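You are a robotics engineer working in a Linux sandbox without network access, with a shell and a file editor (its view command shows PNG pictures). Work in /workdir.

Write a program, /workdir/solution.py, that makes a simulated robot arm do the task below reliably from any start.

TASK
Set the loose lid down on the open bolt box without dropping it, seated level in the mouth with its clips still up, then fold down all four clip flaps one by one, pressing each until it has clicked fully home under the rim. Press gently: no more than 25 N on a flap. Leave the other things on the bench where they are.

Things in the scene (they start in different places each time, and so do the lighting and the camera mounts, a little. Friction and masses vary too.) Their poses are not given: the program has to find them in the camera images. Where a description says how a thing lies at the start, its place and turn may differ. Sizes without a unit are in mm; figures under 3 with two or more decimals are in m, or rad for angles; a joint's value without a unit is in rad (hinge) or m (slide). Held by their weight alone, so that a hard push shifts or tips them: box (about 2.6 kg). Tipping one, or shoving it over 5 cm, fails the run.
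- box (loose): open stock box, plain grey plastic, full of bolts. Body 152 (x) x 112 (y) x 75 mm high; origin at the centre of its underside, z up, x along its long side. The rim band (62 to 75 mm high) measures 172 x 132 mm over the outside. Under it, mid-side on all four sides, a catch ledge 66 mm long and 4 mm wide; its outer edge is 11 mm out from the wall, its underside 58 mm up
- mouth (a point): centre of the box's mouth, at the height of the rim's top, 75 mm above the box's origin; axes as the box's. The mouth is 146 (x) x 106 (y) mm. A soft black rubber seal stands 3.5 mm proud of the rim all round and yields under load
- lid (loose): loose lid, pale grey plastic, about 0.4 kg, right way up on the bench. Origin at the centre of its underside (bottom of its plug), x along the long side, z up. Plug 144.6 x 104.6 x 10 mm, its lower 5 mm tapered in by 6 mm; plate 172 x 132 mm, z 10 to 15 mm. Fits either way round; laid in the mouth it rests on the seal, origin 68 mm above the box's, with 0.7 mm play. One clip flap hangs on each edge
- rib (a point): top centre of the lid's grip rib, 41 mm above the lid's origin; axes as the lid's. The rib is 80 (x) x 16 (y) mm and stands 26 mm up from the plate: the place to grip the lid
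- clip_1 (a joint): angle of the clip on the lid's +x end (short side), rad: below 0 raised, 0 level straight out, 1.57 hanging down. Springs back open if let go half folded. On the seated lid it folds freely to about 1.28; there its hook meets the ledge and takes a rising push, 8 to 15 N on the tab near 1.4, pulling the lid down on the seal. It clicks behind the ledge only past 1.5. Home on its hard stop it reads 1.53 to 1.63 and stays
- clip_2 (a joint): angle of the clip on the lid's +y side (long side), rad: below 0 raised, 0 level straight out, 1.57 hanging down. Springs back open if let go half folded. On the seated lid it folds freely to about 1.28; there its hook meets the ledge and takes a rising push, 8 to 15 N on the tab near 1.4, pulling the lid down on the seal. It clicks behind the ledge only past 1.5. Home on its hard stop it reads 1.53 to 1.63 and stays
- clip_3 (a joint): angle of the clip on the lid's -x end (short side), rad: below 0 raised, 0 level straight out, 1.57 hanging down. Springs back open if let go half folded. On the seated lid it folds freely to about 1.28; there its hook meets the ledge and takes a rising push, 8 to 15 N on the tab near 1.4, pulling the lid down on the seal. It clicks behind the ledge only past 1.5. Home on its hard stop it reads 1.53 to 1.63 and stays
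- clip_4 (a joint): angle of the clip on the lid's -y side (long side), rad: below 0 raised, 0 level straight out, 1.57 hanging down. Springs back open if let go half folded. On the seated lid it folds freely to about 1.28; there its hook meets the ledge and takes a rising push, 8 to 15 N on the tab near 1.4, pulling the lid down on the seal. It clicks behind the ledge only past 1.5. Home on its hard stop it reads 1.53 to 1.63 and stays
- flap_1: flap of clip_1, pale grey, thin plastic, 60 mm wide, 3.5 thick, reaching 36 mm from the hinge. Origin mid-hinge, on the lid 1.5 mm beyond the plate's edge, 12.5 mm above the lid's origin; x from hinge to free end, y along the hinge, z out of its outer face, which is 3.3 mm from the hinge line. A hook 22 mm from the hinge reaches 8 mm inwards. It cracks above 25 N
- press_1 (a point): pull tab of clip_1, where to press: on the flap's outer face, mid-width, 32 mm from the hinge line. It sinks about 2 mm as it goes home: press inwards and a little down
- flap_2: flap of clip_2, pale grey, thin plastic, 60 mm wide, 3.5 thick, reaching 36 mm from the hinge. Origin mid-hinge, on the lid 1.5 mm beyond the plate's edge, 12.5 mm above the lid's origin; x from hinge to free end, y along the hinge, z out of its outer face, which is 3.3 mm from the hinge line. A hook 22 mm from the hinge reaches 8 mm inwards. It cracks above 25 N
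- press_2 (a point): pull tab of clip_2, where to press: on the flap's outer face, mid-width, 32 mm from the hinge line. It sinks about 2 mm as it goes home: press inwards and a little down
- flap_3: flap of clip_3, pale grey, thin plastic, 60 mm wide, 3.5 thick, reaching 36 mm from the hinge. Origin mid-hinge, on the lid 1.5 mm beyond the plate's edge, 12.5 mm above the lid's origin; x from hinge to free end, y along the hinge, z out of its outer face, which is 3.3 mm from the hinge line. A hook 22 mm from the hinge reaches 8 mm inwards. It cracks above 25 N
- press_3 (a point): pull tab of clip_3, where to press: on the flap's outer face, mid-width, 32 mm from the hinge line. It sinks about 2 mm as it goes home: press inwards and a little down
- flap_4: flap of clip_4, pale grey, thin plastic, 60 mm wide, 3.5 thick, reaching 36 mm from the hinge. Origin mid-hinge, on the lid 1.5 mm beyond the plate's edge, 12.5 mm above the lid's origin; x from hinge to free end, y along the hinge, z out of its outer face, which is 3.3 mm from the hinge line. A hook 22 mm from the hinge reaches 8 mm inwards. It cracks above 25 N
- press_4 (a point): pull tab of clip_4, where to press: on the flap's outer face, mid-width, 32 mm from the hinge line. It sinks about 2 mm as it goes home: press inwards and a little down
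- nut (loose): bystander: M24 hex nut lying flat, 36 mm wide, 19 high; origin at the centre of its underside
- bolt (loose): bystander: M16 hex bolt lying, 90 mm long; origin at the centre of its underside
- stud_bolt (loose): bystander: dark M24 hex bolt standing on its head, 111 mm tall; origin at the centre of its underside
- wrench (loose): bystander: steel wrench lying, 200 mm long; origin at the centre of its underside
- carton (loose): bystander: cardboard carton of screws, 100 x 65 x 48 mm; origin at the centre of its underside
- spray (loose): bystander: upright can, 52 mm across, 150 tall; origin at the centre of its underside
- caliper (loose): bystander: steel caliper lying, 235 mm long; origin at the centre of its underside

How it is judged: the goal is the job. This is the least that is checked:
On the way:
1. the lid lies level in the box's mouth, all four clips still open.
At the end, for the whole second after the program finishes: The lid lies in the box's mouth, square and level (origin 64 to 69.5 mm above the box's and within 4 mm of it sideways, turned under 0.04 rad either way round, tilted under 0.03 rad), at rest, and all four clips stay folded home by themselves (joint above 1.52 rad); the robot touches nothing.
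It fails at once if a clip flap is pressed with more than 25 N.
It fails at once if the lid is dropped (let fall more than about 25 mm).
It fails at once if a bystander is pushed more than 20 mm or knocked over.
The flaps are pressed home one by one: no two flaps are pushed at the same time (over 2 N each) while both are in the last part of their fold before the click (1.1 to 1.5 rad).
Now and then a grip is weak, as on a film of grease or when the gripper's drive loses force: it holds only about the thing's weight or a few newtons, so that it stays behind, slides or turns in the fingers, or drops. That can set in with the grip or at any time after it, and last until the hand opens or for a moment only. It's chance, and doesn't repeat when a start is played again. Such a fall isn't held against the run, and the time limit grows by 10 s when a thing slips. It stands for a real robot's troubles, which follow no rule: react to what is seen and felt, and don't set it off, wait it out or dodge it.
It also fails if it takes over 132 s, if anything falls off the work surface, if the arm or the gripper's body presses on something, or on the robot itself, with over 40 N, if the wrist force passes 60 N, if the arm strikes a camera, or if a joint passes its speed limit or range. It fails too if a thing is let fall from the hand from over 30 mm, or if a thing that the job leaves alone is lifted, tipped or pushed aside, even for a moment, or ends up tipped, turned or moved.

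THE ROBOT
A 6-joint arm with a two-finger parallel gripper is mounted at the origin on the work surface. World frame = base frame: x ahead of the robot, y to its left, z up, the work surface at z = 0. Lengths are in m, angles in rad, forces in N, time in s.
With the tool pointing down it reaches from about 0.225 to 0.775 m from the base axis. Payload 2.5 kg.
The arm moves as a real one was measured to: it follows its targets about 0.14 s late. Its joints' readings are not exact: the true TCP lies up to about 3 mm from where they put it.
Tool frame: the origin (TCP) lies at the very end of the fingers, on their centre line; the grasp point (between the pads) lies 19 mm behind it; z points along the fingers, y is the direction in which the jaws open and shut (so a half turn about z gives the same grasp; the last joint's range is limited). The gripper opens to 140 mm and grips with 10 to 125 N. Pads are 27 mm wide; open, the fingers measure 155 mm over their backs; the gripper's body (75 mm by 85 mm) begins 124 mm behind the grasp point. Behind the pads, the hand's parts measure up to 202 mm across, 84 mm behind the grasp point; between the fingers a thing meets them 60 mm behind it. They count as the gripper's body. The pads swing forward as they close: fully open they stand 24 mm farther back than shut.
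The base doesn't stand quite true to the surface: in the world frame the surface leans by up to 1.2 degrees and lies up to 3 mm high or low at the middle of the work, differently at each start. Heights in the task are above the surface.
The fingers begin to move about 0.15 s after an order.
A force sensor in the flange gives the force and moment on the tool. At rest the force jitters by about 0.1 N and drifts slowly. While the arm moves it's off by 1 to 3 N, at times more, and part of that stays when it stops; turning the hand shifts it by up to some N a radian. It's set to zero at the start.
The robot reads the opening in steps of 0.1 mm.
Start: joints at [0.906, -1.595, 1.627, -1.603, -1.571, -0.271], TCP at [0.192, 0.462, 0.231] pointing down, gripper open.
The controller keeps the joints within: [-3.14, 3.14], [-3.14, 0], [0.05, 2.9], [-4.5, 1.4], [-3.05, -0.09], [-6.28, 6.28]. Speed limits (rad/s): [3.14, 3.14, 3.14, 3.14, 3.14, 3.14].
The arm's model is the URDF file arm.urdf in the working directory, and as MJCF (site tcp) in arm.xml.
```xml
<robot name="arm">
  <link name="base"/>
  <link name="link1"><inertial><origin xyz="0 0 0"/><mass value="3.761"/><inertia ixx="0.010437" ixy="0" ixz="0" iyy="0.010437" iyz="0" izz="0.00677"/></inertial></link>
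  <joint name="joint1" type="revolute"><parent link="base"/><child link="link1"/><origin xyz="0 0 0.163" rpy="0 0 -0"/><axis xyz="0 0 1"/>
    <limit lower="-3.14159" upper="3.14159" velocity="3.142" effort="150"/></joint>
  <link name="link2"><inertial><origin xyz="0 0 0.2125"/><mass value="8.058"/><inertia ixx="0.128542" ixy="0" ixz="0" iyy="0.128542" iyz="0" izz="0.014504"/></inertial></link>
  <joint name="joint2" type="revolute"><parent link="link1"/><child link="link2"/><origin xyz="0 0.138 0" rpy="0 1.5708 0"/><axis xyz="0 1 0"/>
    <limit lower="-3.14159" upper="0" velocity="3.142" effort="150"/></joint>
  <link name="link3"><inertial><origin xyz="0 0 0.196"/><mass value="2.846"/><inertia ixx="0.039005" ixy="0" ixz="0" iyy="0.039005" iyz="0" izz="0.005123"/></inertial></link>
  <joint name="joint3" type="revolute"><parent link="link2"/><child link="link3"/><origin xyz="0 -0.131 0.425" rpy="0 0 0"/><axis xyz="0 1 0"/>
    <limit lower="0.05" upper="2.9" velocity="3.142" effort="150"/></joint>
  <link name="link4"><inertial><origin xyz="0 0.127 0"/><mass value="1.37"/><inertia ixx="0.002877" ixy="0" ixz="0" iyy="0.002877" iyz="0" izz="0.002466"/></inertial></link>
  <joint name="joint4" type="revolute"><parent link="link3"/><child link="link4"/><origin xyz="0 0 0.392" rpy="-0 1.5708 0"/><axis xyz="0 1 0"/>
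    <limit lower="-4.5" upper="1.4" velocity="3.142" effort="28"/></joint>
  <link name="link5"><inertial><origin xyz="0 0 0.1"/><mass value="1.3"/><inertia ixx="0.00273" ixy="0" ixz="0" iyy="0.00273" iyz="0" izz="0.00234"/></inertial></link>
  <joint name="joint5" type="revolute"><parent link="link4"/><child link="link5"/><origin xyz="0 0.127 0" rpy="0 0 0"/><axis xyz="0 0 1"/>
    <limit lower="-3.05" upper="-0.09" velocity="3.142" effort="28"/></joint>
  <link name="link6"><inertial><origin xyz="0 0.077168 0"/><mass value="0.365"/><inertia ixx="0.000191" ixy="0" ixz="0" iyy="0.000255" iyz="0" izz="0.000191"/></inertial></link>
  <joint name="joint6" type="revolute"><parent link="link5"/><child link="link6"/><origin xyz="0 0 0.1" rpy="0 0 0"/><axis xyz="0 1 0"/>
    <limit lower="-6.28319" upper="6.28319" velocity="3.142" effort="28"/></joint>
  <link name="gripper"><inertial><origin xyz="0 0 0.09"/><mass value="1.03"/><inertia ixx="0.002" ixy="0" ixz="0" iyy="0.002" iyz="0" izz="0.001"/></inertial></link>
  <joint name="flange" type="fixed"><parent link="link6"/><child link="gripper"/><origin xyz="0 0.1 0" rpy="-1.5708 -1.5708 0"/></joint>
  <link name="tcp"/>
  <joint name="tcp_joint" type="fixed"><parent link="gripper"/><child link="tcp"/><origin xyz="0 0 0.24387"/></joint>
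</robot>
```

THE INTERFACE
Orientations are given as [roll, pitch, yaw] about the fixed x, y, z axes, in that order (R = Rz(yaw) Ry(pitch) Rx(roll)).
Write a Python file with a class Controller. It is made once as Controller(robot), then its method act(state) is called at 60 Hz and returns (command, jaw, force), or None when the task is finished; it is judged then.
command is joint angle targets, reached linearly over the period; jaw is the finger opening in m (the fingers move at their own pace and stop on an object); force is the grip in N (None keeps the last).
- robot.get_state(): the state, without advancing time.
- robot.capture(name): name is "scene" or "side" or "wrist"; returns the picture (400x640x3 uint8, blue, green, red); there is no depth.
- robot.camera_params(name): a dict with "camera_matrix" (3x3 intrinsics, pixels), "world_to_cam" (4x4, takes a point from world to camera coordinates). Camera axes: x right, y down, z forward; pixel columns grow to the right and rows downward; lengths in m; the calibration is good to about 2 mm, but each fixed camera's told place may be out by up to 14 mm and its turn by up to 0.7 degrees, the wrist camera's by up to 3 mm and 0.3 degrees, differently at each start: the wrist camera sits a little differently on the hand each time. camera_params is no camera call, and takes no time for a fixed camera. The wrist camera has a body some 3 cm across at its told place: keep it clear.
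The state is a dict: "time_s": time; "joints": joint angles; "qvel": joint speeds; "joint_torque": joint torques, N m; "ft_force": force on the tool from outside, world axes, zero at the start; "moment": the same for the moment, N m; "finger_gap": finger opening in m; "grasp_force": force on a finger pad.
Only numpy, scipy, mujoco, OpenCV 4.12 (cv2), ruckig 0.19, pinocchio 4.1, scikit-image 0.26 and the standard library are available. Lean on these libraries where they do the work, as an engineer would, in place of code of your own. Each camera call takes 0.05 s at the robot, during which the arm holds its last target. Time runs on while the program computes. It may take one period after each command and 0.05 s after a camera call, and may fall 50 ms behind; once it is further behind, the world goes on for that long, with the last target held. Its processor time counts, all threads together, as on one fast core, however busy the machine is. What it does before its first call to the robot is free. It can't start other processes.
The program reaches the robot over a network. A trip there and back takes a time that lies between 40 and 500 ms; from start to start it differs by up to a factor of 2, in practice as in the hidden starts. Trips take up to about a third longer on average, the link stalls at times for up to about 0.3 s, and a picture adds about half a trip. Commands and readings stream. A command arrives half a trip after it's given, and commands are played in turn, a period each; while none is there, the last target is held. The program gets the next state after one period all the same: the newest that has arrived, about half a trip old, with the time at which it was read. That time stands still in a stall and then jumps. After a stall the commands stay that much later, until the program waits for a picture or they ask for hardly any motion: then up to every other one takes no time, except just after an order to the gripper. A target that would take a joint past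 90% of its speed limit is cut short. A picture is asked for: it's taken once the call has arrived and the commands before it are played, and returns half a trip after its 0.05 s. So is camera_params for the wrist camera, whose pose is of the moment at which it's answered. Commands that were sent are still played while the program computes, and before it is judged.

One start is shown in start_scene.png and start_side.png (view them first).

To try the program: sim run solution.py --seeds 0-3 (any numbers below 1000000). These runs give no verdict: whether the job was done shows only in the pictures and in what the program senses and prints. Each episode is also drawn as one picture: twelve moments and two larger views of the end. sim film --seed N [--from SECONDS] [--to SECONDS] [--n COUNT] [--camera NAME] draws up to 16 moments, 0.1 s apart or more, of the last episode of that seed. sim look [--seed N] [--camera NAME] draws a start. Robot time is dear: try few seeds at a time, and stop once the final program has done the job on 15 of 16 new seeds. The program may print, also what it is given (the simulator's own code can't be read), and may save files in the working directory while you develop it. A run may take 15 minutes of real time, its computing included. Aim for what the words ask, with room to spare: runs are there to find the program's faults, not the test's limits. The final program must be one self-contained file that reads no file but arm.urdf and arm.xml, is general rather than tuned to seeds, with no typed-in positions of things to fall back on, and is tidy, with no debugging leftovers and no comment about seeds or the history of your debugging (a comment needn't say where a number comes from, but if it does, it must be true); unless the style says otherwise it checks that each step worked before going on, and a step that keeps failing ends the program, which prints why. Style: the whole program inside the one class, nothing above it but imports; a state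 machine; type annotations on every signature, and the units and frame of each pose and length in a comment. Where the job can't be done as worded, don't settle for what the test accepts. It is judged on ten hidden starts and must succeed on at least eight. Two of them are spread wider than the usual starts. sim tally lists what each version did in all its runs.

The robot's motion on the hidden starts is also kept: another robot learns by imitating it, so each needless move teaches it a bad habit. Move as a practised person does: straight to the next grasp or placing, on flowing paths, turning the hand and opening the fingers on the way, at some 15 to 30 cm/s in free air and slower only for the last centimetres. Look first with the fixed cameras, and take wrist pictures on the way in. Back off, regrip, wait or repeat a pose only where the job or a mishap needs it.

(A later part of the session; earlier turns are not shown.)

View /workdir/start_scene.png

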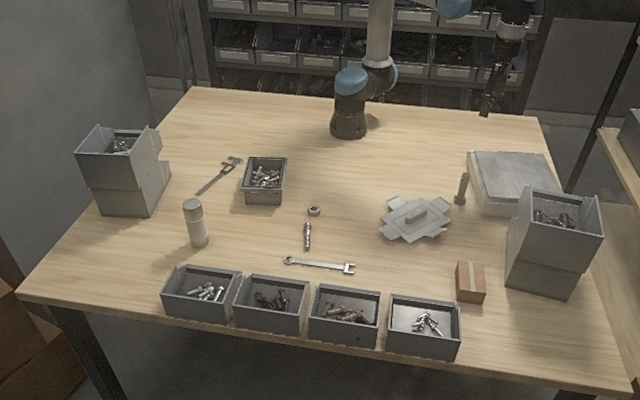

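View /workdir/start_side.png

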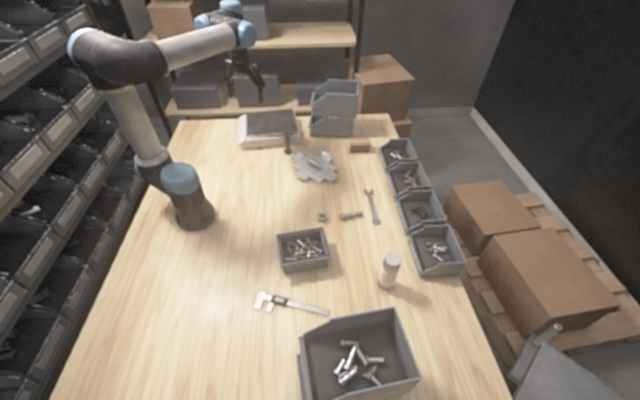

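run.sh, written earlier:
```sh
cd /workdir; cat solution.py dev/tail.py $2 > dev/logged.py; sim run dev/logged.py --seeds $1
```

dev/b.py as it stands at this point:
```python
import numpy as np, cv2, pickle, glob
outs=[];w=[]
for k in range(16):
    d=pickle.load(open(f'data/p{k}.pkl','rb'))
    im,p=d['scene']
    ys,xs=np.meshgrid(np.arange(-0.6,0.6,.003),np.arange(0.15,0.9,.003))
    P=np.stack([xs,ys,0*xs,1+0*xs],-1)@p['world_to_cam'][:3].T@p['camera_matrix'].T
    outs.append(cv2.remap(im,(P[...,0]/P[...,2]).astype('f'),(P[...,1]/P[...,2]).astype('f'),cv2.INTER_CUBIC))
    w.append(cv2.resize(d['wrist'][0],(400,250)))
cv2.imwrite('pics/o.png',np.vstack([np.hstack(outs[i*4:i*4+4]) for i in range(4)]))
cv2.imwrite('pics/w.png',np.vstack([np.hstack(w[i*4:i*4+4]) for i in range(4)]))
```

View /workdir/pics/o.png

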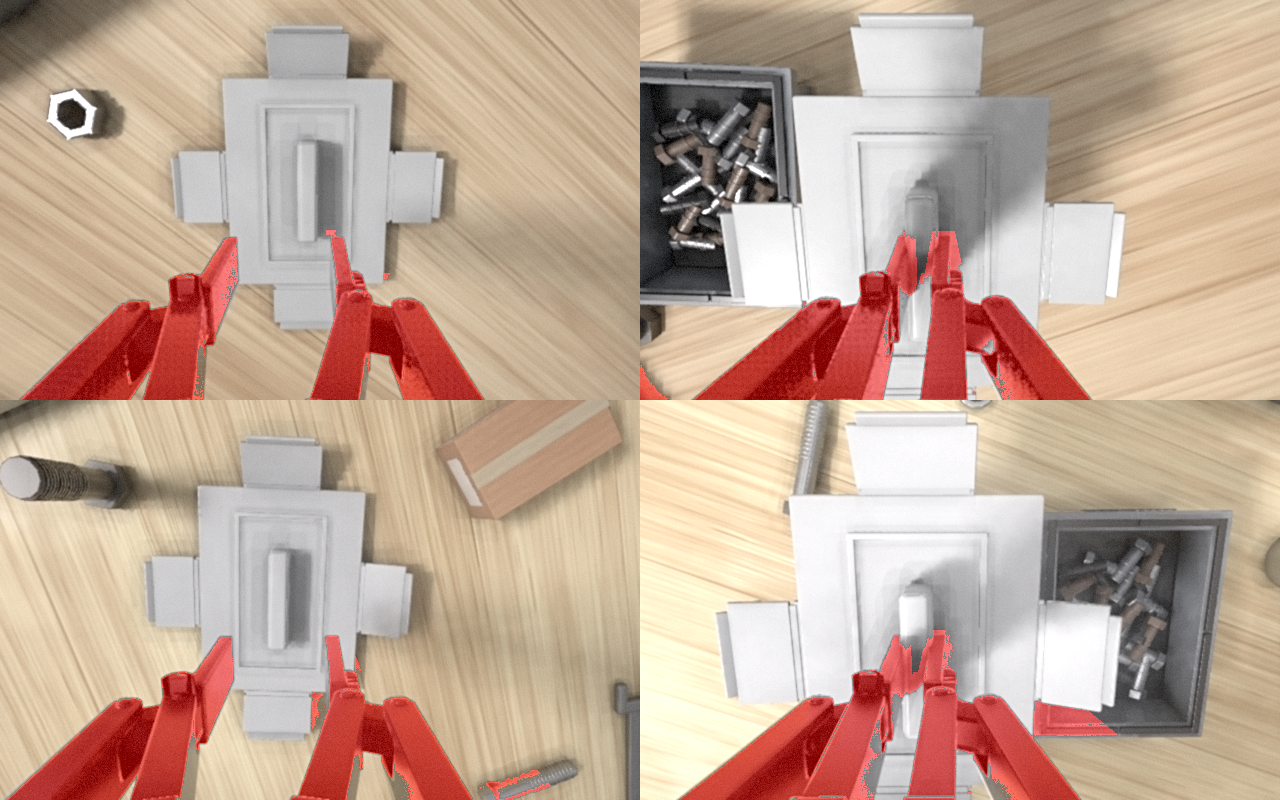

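```bash
cd /workdir; bash dev/run.sh 0-1
```

```text
seed 0: ran (66.93 s, 0.1 s of it while the program computed)
  peaks (forces smoothed over 0.04 s; joint_speed as a share of its limit): {'wrist_N': 14.97, 'joint_speed': 0.53}
  printed:
    approach lid [ 0.5126 -0.0545 -0.0006  0.013  -0.0107  0.6897] vs guess [ 0.0154 -0.0136 -0.0006  0.013  -0.0107 -0.0084] 6.7
    held [-0.0001  0.0005 -0.0213  0.      0.0004 -0.0047] 3.6
    box [ 0.4869  0.2595  0.005   0.008  -0.0046 -0.399 ] vs guess [ 0.0231  0.0036  0.005   0.008  -0.0046 -0.0499] [1.  0.4 1. ]
    inspect lid [ 0.4857  0.2596  0.0714  0.0179 -0.0055 -0.3951] vs guess [-0.0009  0.0002 -0.0016  0.0099 -0.0008  0.0039] 5.0
    inspect lid [ 0.4852  0.261   0.0693  0.0293 -0.0071 -0.3825] vs guess [-0.001   0.001  -0.0021  0.0115 -0.0015  0.0126] 5.0
    log 17838_486 survey@0.0 approach@0.0 grasp@4.5 carry@6.7 seat@8.7 inspect@16.4 fold@17.4 fold@28.7 fold@40.1 fold@51.7 inspect@63.0
seed 1: ran (66.96 s, 0.12 s of it while the program computed)
  peaks (forces smoothed over 0.04 s; joint_speed as a share of its limit): {'wrist_N': 14.27, 'joint_speed': 0.61}
  printed:
    approach lid [ 0.4671  0.2659 -0.002  -0.0006 -0.002   1.2656] vs guess [ 0.0045  0.0063 -0.002  -0.0006 -0.002  -0.0434] 5.4
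    held [ 0.0002  0.0003 -0.0212 -0.      0.0013  0.0015] 4.0
    box [ 0.6081 -0.245  -0.0021 -0.0068 -0.0072  0.3673] vs guess [-0.0064  0.0056 -0.0021 -0.0068 -0.0072  0.0182] [1. 1. 1.]
    inspect lid [ 0.6073 -0.2446  0.0645 -0.0005  0.0067  0.3615] vs guess [-0.0002  0.0002 -0.0015  0.0063  0.0139 -0.0057] 4.9
    inspect lid [ 0.6085 -0.2441  0.0637  0.0026  0.0092  0.3496] vs guess [ 0.0014  0.0001 -0.0008  0.0032  0.0026 -0.0119] 4.7
    log 17841_608 survey@0.0 approach@0.0 grasp@3.9 carry@6.4 seat@8.9 inspect@16.3 fold@17.1 fold@28.6 fold@40.1 fold@51.6 inspect@63.0
seed 0 drawn, picture: /workdir/pics/film_20_0.png
seed 1 drawn, picture: /workdir/pics/film_20_1.png
2 run
```

```bash
cd /workdir; cat > dev/plot.py <<'E'
import sys,pickle,glob
exec(open('solution.py').read())
np.set_printoptions(precision=2,suppress=True,linewidth=170)
c=Controller(None)
def panel(xs,yss,xr,yr,title,W=380,H=300):
    o=np.full((H,W,3),255,np.uint8)
    X=lambda x:(np.asarray(x)-xr[0])/(xr[1]-xr[0])*W;Y=lambda y:H-(np.asarray(y)-yr[0])/(yr[1]-yr[0])*H
    for x in np.arange(np.ceil(xr[0]/2)*2,xr[1],2): cv2.line(o,(int(X(x)),0),(int(X(x)),H),(225,)*3);cv2.putText(o,f'{x:.0f}',(int(X(x)),H-3),0,.35,0)
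    for y in np.arange(-5,yr[1],5): cv2.line(o,(0,int(Y(y))),(W,int(Y(y))),(225,)*3);cv2.putText(o,f'{y:.0f}',(0,int(Y(y))),0,.35,0)
    for ys,col in zip(yss,[(0,0,220),(0,160,0),(220,0,0),(0,0,0)]): cv2.polylines(o,[np.c_[X(xs),Y(ys)].astype(np.int32)],False,col,1,cv2.LINE_AA)
    cv2.putText(o,title,(30,14),0,.45,0);cv2.rectangle(o,(0,0),(W-1,H-1),0);return o
rows=[];ims=[]
for f in sys.argv[1:]:
    L=pickle.load(open(glob.glob(f'data/r_*{f}*')[0],'rb'));ev=L['ev'];tr=L['tr'];r=[]
    H=np.array([c.kinematics(t[0]['joints']) for t in tr]);F=np.array([t[0]['ft_force'] for t in tr])
    for e,n in zip(ev,ev[1:]+[(0,len(tr)-30)]):
        a,b=e[1],n[1]+25;c.lid=e[2]
        if e[0]=='seat':
            seat=e[3]@c.pose(0,0,.068)@np.linalg.inv(e[4]);z=(H[a:b,2,3]-seat[2,3])*1e3;i=np.argmax(z<12)
            r.append(panel(z[i:],((F[a:b][i:]-F[a+i:a+i+8].mean(0))@e[3][:3,:3]).T,(-5,14),(-7,26),f+' seat'))
        if e[0]=='fold':
            h=c.hinge(e[5][0]);P=np.linalg.inv(h)@H[a:b];x=P[:,0,3]*1e3-12.7;z=P[:,2,3]*1e3
            k=np.where((z<-10)&(abs(P[:,1,3])<.01)&(x>-10))[0];i=k[np.argmax(z[k]<-24)]
            r.append(panel(x[k],((F[a:b][k]-F[a+i:a+i+10].mean(0))@h[:3,:3]).T,(-2,22),(-7,26),f'clip {e[5][0]}'))
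    r=(r+[np.zeros_like(r[0])]*5)[:5];rows.append(np.hstack(r))
    ims.append(np.hstack(([cv2.resize(cv2.convertScaleAbs(i[1],alpha=1.4),(475,297),interpolation=cv2.INTER_AREA) for i in L['im']]+[np.zeros((297,475,3),np.uint8)]*4)[:4]))
cv2.imwrite('pics/o.png',np.vstack(rows));cv2.imwrite('pics/w.png',np.vstack(ims))
E
python dev/plot.py 17838 17841
```

View /workdir/pics/o.png

View /workdir/pics/w.png

View /workdir/pics/film_20_0.png

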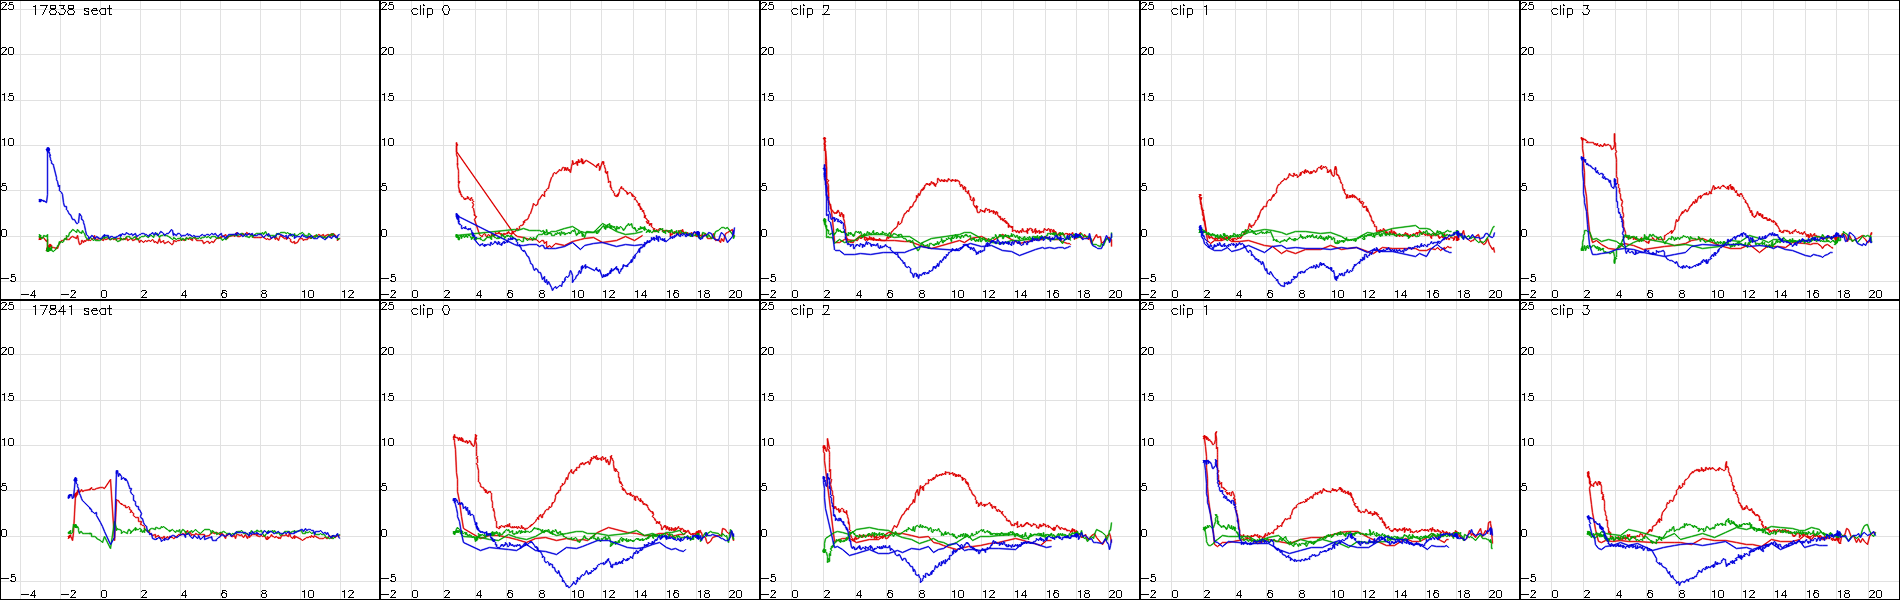

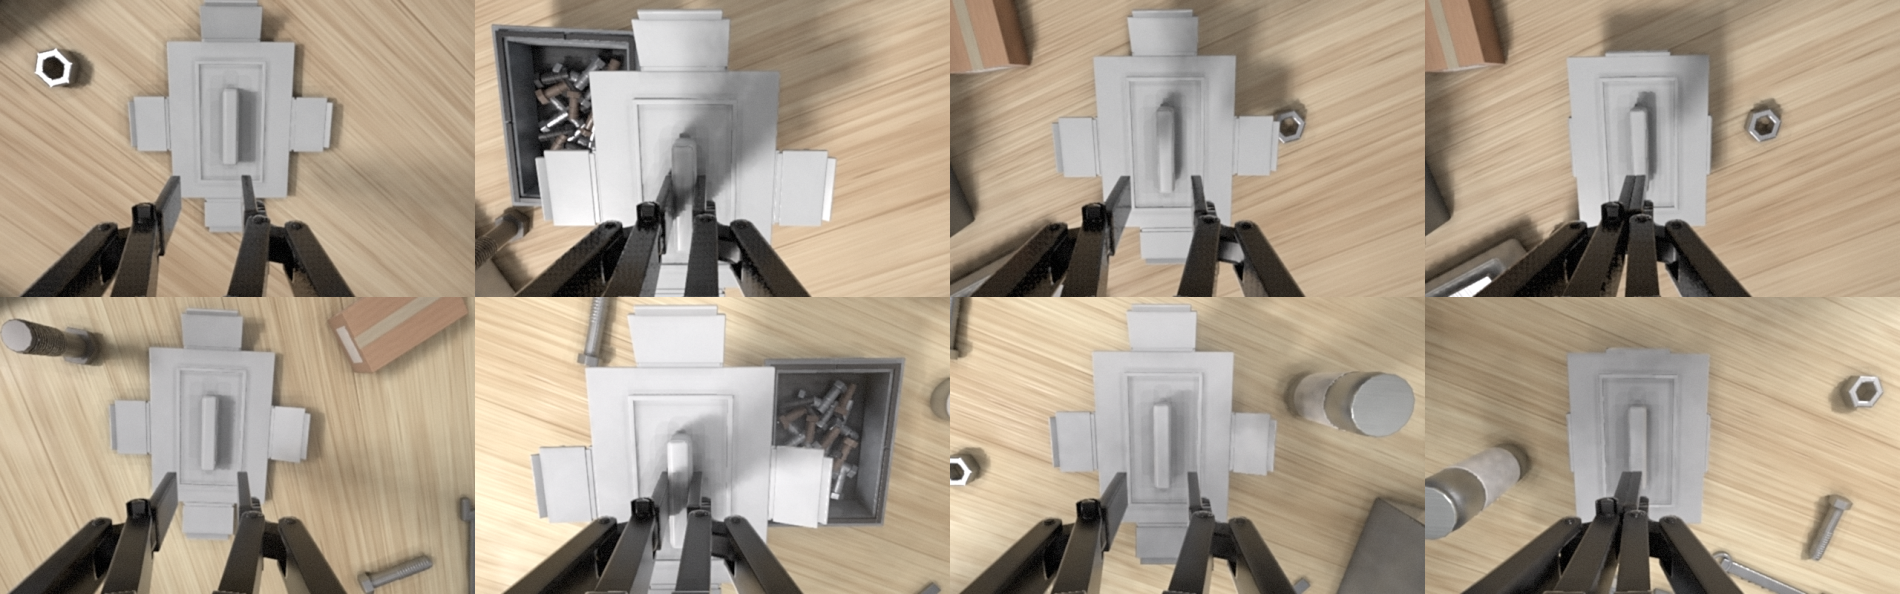

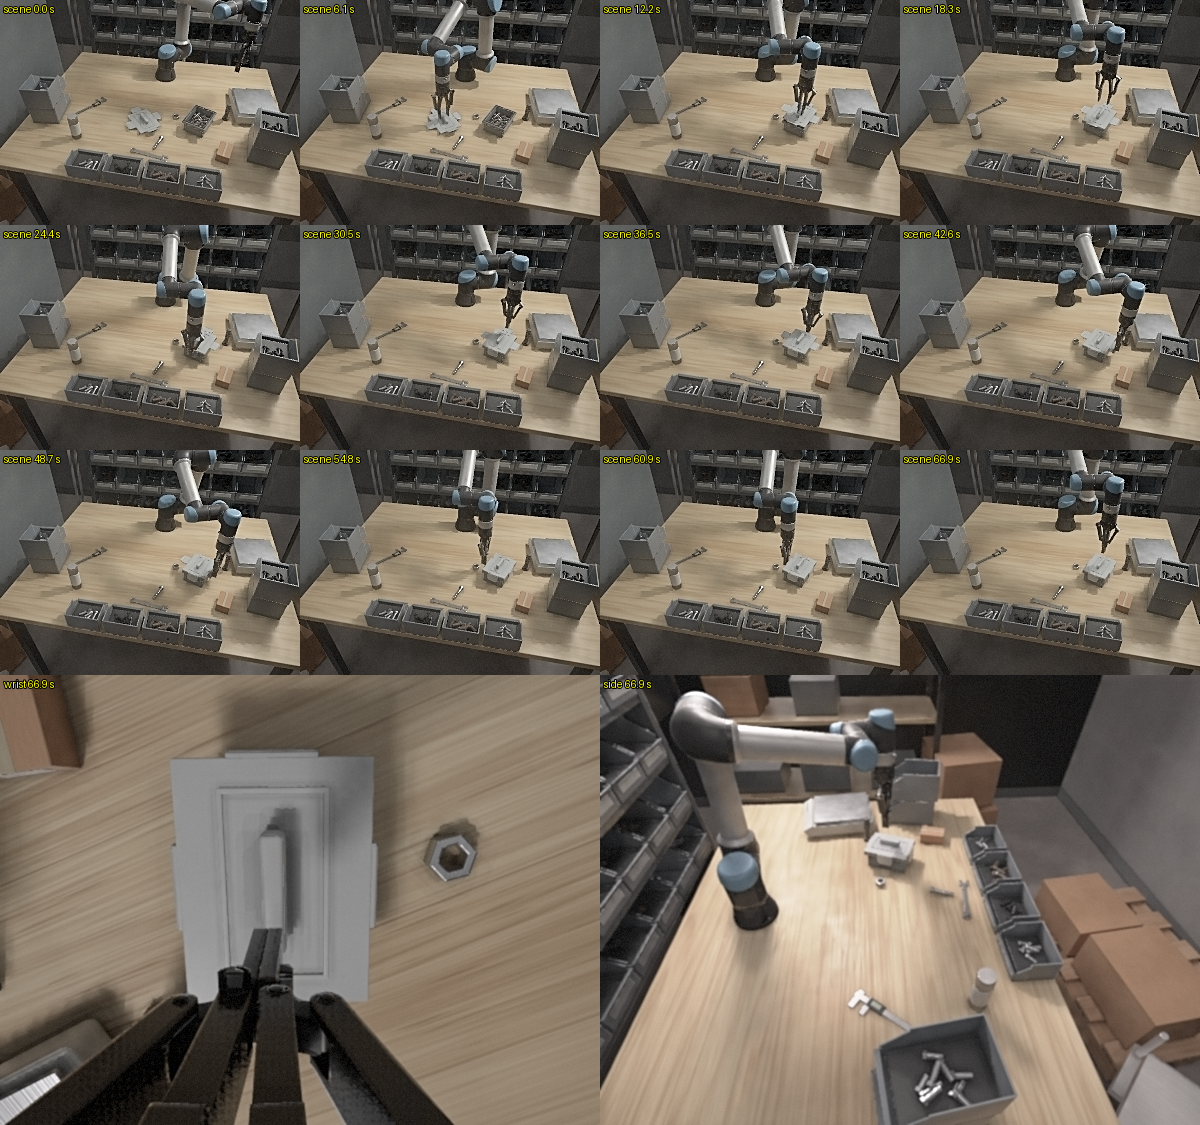

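```bash
cd /workdir; cat > dev/k.py <<'E'
import sys,pickle,glob
exec(open('solution.py').read())
np.set_printoptions(precision=2,suppress=True,linewidth=170)
c=Controller(None)
for f,n in (('17838',3),('17838',0)):
    L=pickle.load(open(glob.glob(f'data/r_*{f}*')[0],'rb'));ev=[e for e in L['ev'] if e[0] in('fold','inspect')][1:];tr=L['tr']
    e,nx=ev[n],ev[n+1];c.lid=e[2];h=np.linalg.inv(c.hinge(e[5][0]))
    F0=tr[nx[1]-420][0]['ft_force']
    for st,tg,j in tr[nx[1]-125:nx[1]+10:5]:
        print(round(st['time_s'],2),(h@np.r_[tg[:3],1])[[0,2]]*1e3-[12.7,0],(h@c.kinematics(st['joints']))[[0,2],3]*1e3-[12.7,0],h[:3,:3]@(st['ft_force']-F0))
    print()
for e,nx in zip(L['ev'],L['ev'][1:]):
    if e[0]=='grasp':
        for st,tg,j in tr[nx[1]-40:nx[1]+50:4]: print(round(st['time_s'],2),j,st['finger_gap'],round(st['grasp_force'],1),st['ft_force'])
for k in range(16):
    d=pickle.load(open(f'data/p{k}.pkl','rb'))
    V=[(d[n][0],d[n][1]['camera_matrix']@d[n][1]['world_to_cam'][:3]) for n in ('scene','side')]
    sc,sp=zip(*(c.match([v],'lid') for v in V));m=np.mean(sp,0)[:2]
    V=[(i,P@c.pose(*(s[:2]-m),0)) for (i,P),s in zip(V,sp)];s,b=c.match(V,'box')
    B=c.BENCH;c.BENCH=np.array([.48,-np.sign(b[1])*.23]),np.array([.26,.23]);s2=c.match(V,'box')[0]
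    c.BENCH=np.array([.48,np.sign(b[1])*.3]),np.array([.26,.16]);s3=[c.match([v],'lid')[0] for v in V];c.BENCH=B
    print(np.array(sc),np.array(s3),round(s,2),round(s2,2),b)
E
python dev/k.py
```

```text
60.93 [  3.41 -33.76] [  4.53 -33.33] [0.96 0.31 0.22]
61.01 [  3.22 -33.84] [  4.48 -33.36] [ 2.41 -0.02  1.46]
61.1 [  3.03 -33.92] [  4.4  -33.48] [ 3.61 -0.41  2.57]
61.18 [  2.84 -34.  ] [  4.28 -33.51] [ 4.7  -0.81  3.05]
61.26 [  2.64 -34.08] [  4.21 -33.56] [ 5.23 -0.74  3.2 ]
61.33 [  2.45 -34.15] [  4.11 -33.64] [ 6.3  -1.03  4.26]
61.43 [  2.26 -34.23] [  4.05 -33.78] [ 8.85 -1.98  6.03]
61.51 [  2.06 -34.31] [  4.   -33.84] [10.16 -2.21  6.45]
61.58 [  1.87 -34.39] [  3.97 -33.94] [ 9.82 -1.84  5.94]
61.68 [  1.68 -34.47] [  3.65 -33.99] [ 9.69 -1.54  6.51]
61.71 [  1.49 -34.55] [  3.59 -33.97] [ 9.81 -1.43  6.62]
61.85 [  1.3  -34.63] [  3.24 -34.02] [ 9.55 -0.96  6.91]
61.93 [  1.12 -34.7 ] [  3.07 -34.15] [ 9.7  -0.95  7.29]
62.02 [  1.02 -34.75] [  2.9  -34.15] [ 9.83 -0.91  7.44]
62.09 [  0.98 -34.76] [  2.75 -34.21] [ 9.93 -0.74  7.91]
62.17 [  0.98 -34.76] [  2.51 -34.27] [10.04 -0.83  8.09]
62.26 [  0.98 -34.76] [  2.32 -34.35] [10.06 -0.93  8.28]
62.34 [  1.3  -34.63] [  2.15 -34.42] [10.29 -1.02  8.81]
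62.42 [  2.76 -34.03] [  2.04 -34.44] [10.36 -1.22  9.01]
62.52 [  5.71 -32.81] [  1.94 -34.45] [10.35 -0.88  8.83]
62.57 [  9.45 -31.27] [  1.9  -34.44] [10.6  -1.22  8.93]
62.67 [ 13.2  -29.73] [  1.92 -34.44] [10.26 -0.97  8.6 ]
62.77 [ 16.16 -28.51] [  2.1  -34.34] [5.38 0.98 4.16]
62.85 [ 17.65 -27.9 ] [  2.82 -33.92] [-0.82  0.09 -1.65]
62.92 [ 17.97 -27.76] [  4.57 -33.29] [-1.11 -0.87 -0.9 ]
63.02 [ 17.98 -27.76] [  8.46 -31.67] [-1.13 -0.55 -1.44]
63.1 [ 17.97 -27.46] [ 11.9  -30.23] [-1.66 -0.22 -0.56]

26.6 [  3.41 -33.76] [  4.96 -33.15] [-0.51 -0.59 -0.23]
26.67 [  3.22 -33.84] [  4.8 -33.2] [-0.34 -0.33 -0.41]
26.77 [  3.03 -33.92] [  4.61 -33.25] [-0.15 -0.68 -0.62]
26.84 [  2.84 -34.  ] [  4.44 -33.32] [-0.53 -0.75 -0.33]
26.92 [  2.64 -34.08] [  4.28 -33.41] [-0.29 -0.54 -0.59]
26.92 [  2.45 -34.15] [  4.28 -33.41] [-0.29 -0.54 -0.59]
26.92 [  2.26 -34.23] [  4.28 -33.41] [-0.29 -0.54 -0.59]
27.18 [  2.06 -34.31] [  3.97 -33.48] [ 1.87 -0.58  0.45]
27.28 [  1.87 -34.39] [  3.87 -33.5 ] [ 2.72 -0.41  0.53]
27.36 [  1.68 -34.47] [  3.88 -33.5 ] [ 3.31 -0.46  0.74]
27.45 [  1.49 -34.55] [  3.73 -33.58] [ 3.66 -0.48  1.19]
27.52 [  1.3  -34.63] [  3.57 -33.58] [ 3.74 -0.24  1.21]
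27.62 [  1.12 -34.7 ] [  3.37 -33.68] [ 3.55 -0.2   1.38]
27.66 [  1.02 -34.75] [  3.28 -33.73] [ 3.82 -0.19  1.47]
27.77 [  0.98 -34.76] [  3.16 -33.74] [ 4.16 -0.25  1.64]
27.85 [  0.98 -34.76] [  3.02 -33.77] [ 4.52 -0.55  1.91]
27.94 [  0.98 -34.76] [  2.99 -33.8 ] [ 5.72 -0.68  2.15]
28.03 [  1.3  -34.63] [  2.94 -33.84] [ 6.63 -0.35  2.77]
28.11 [  2.76 -34.03] [  2.88 -33.84] [ 7.52 -0.45  2.44]
28.2 [  5.71 -32.81] [  2.81 -33.85] [ 8.55 -0.36  2.59]
28.28 [  9.45 -31.27] [  2.84 -33.76] [ 9.25 -0.29  2.93]
28.34 [ 13.2  -29.73] [  2.81 -33.83] [ 9.64 -0.13  2.96]
28.41 [ 16.16 -28.51] [  2.85 -33.86] [ 9.34 -0.27  2.65]
28.42 [ 17.65 -27.9 ] [  2.86 -33.82] [ 8.86 -0.21  2.77]
28.42 [ 17.97 -27.76] [  2.86 -33.82] [ 8.86 -0.21  2.77]
28.69 [ 17.98 -27.76] [  6.7  -32.39] [-0.46  0.37 -0.54]
28.77 [ 17.98 -27.46] [  8.04 -31.88] [-1.16  0.37 -0.62]

6.06 0.044 0.043956 0.0 [ 5.45 -1.66 -0.4 ]
6.12 0.044 0.043956 0.0 [ 4.35 -1.58 -0.06]
6.19 0.0 0.043956 0.0 [ 4.5  -2.79  0.52]
6.26 0.0 0.043956 0.0 [ 3.57 -2.65  0.33]
6.3 0.0 0.043956 0.0 [ 3.72 -2.62  0.21]
6.38 0.0 0.043956 0.0 [ 4.68 -2.19  0.15]
6.43 0.0 0.043956 0.0 [ 4.09 -2.09 -0.  ]
6.52 0.0 0.043956 0.0 [ 4.05 -2.28  0.32]
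6.59 0.0 0.043956 0.0 [ 4.36 -1.9   0.35]
6.65 0.0 0.032076 0.0 [ 4.46 -1.97  0.4 ]
6.72 0.0 0.014784000000000002 26.8 [ 4.5  -1.23  1.57]
6.79 0.0 0.014784000000000002 27.2 [ 3.68 -1.03  2.69]
6.84 0.0 0.014784000000000002 27.2 [ 3.52 -0.96  2.81]
6.92 0.0 0.014784000000000002 27.3 [ 3.55 -0.89  2.73]
6.98 0.0 0.014784000000000002 27.3 [ 3.51 -1.    2.93]
7.04 0.0 0.014784000000000002 27.3 [ 3.58 -0.89  2.93]
7.12 0.0 0.014784000000000002 27.3 [ 3.53 -1.24  2.78]
7.19 0.0 0.014784000000000002 27.1 [ 4.38 -1.2   1.34]
7.26 0.0 0.014784000000000002 26.8 [ 4.66 -1.83 -3.32]
7.32 0.0 0.014784000000000002 26.7 [ 4.66 -1.88 -4.62]
7.37 0.0 0.014784000000000002 26.7 [ 4.76 -1.79 -5.06]
7.46 0.0 0.014784000000000002 26.7 [ 4.37 -0.83 -5.97]
7.51 0.0 0.014784000000000002 26.7 [ 4.13 -1.2  -6.24]
[0.65 0.56] [0.16 0.16] 0.78 0.19 [ 0.62 -0.25  0.35]
[0.61 0.58] [0.24 0.21] 0.7 0.1 [0.46 0.26 2.79]
[0.68 0.5 ] [0.29 0.22] 0.75 0.3 [ 0.48 -0.16  0.09]
[0.69 0.66] [0.16 0.23] 0.61 0.13 [0.53 0.25 2.79]
[0.53 0.67] [0.24 0.16] 0.68 0.08 [0.55 0.16 2.88]
[0.61 0.47] [0.28 0.17] 0.77 0.25 [ 0.56 -0.18  2.97]
[0.71 0.64] [0.31 0.14] 0.73 0.1 [0.65 0.2  3.05]
[0.66 0.55] [0.32 0.21] 0.82 0.12 [ 0.55 -0.24  2.97]
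[0.7  0.56] [0.17 0.16] 0.83 0.2 [ 0.62 -0.15  0.26]
[0.62 0.67] [0.28 0.4 ] 0.61 0.08 [0.56 0.2  0.26]
[0.6  0.63] [0.18 0.32] 0.65 0.08 [0.43 0.08 2.79]
[0.74 0.66] [0.16 0.11] 0.78 0.08 [0.66 0.24 2.88]
[0.7  0.58] [0.18 0.19] 0.65 0.15 [ 0.54 -0.12  2.88]
[0.63 0.54] [0.29 0.2 ] 0.81 0.24 [ 0.56 -0.22  2.97]
[0.7  0.55] [0.24 0.18] 0.69 0.16 [ 0.56 -0.11  0.26]
[0.7 0.6] [0.24 0.24] 0.58 0.13 [0.65 0.2  2.79]
```

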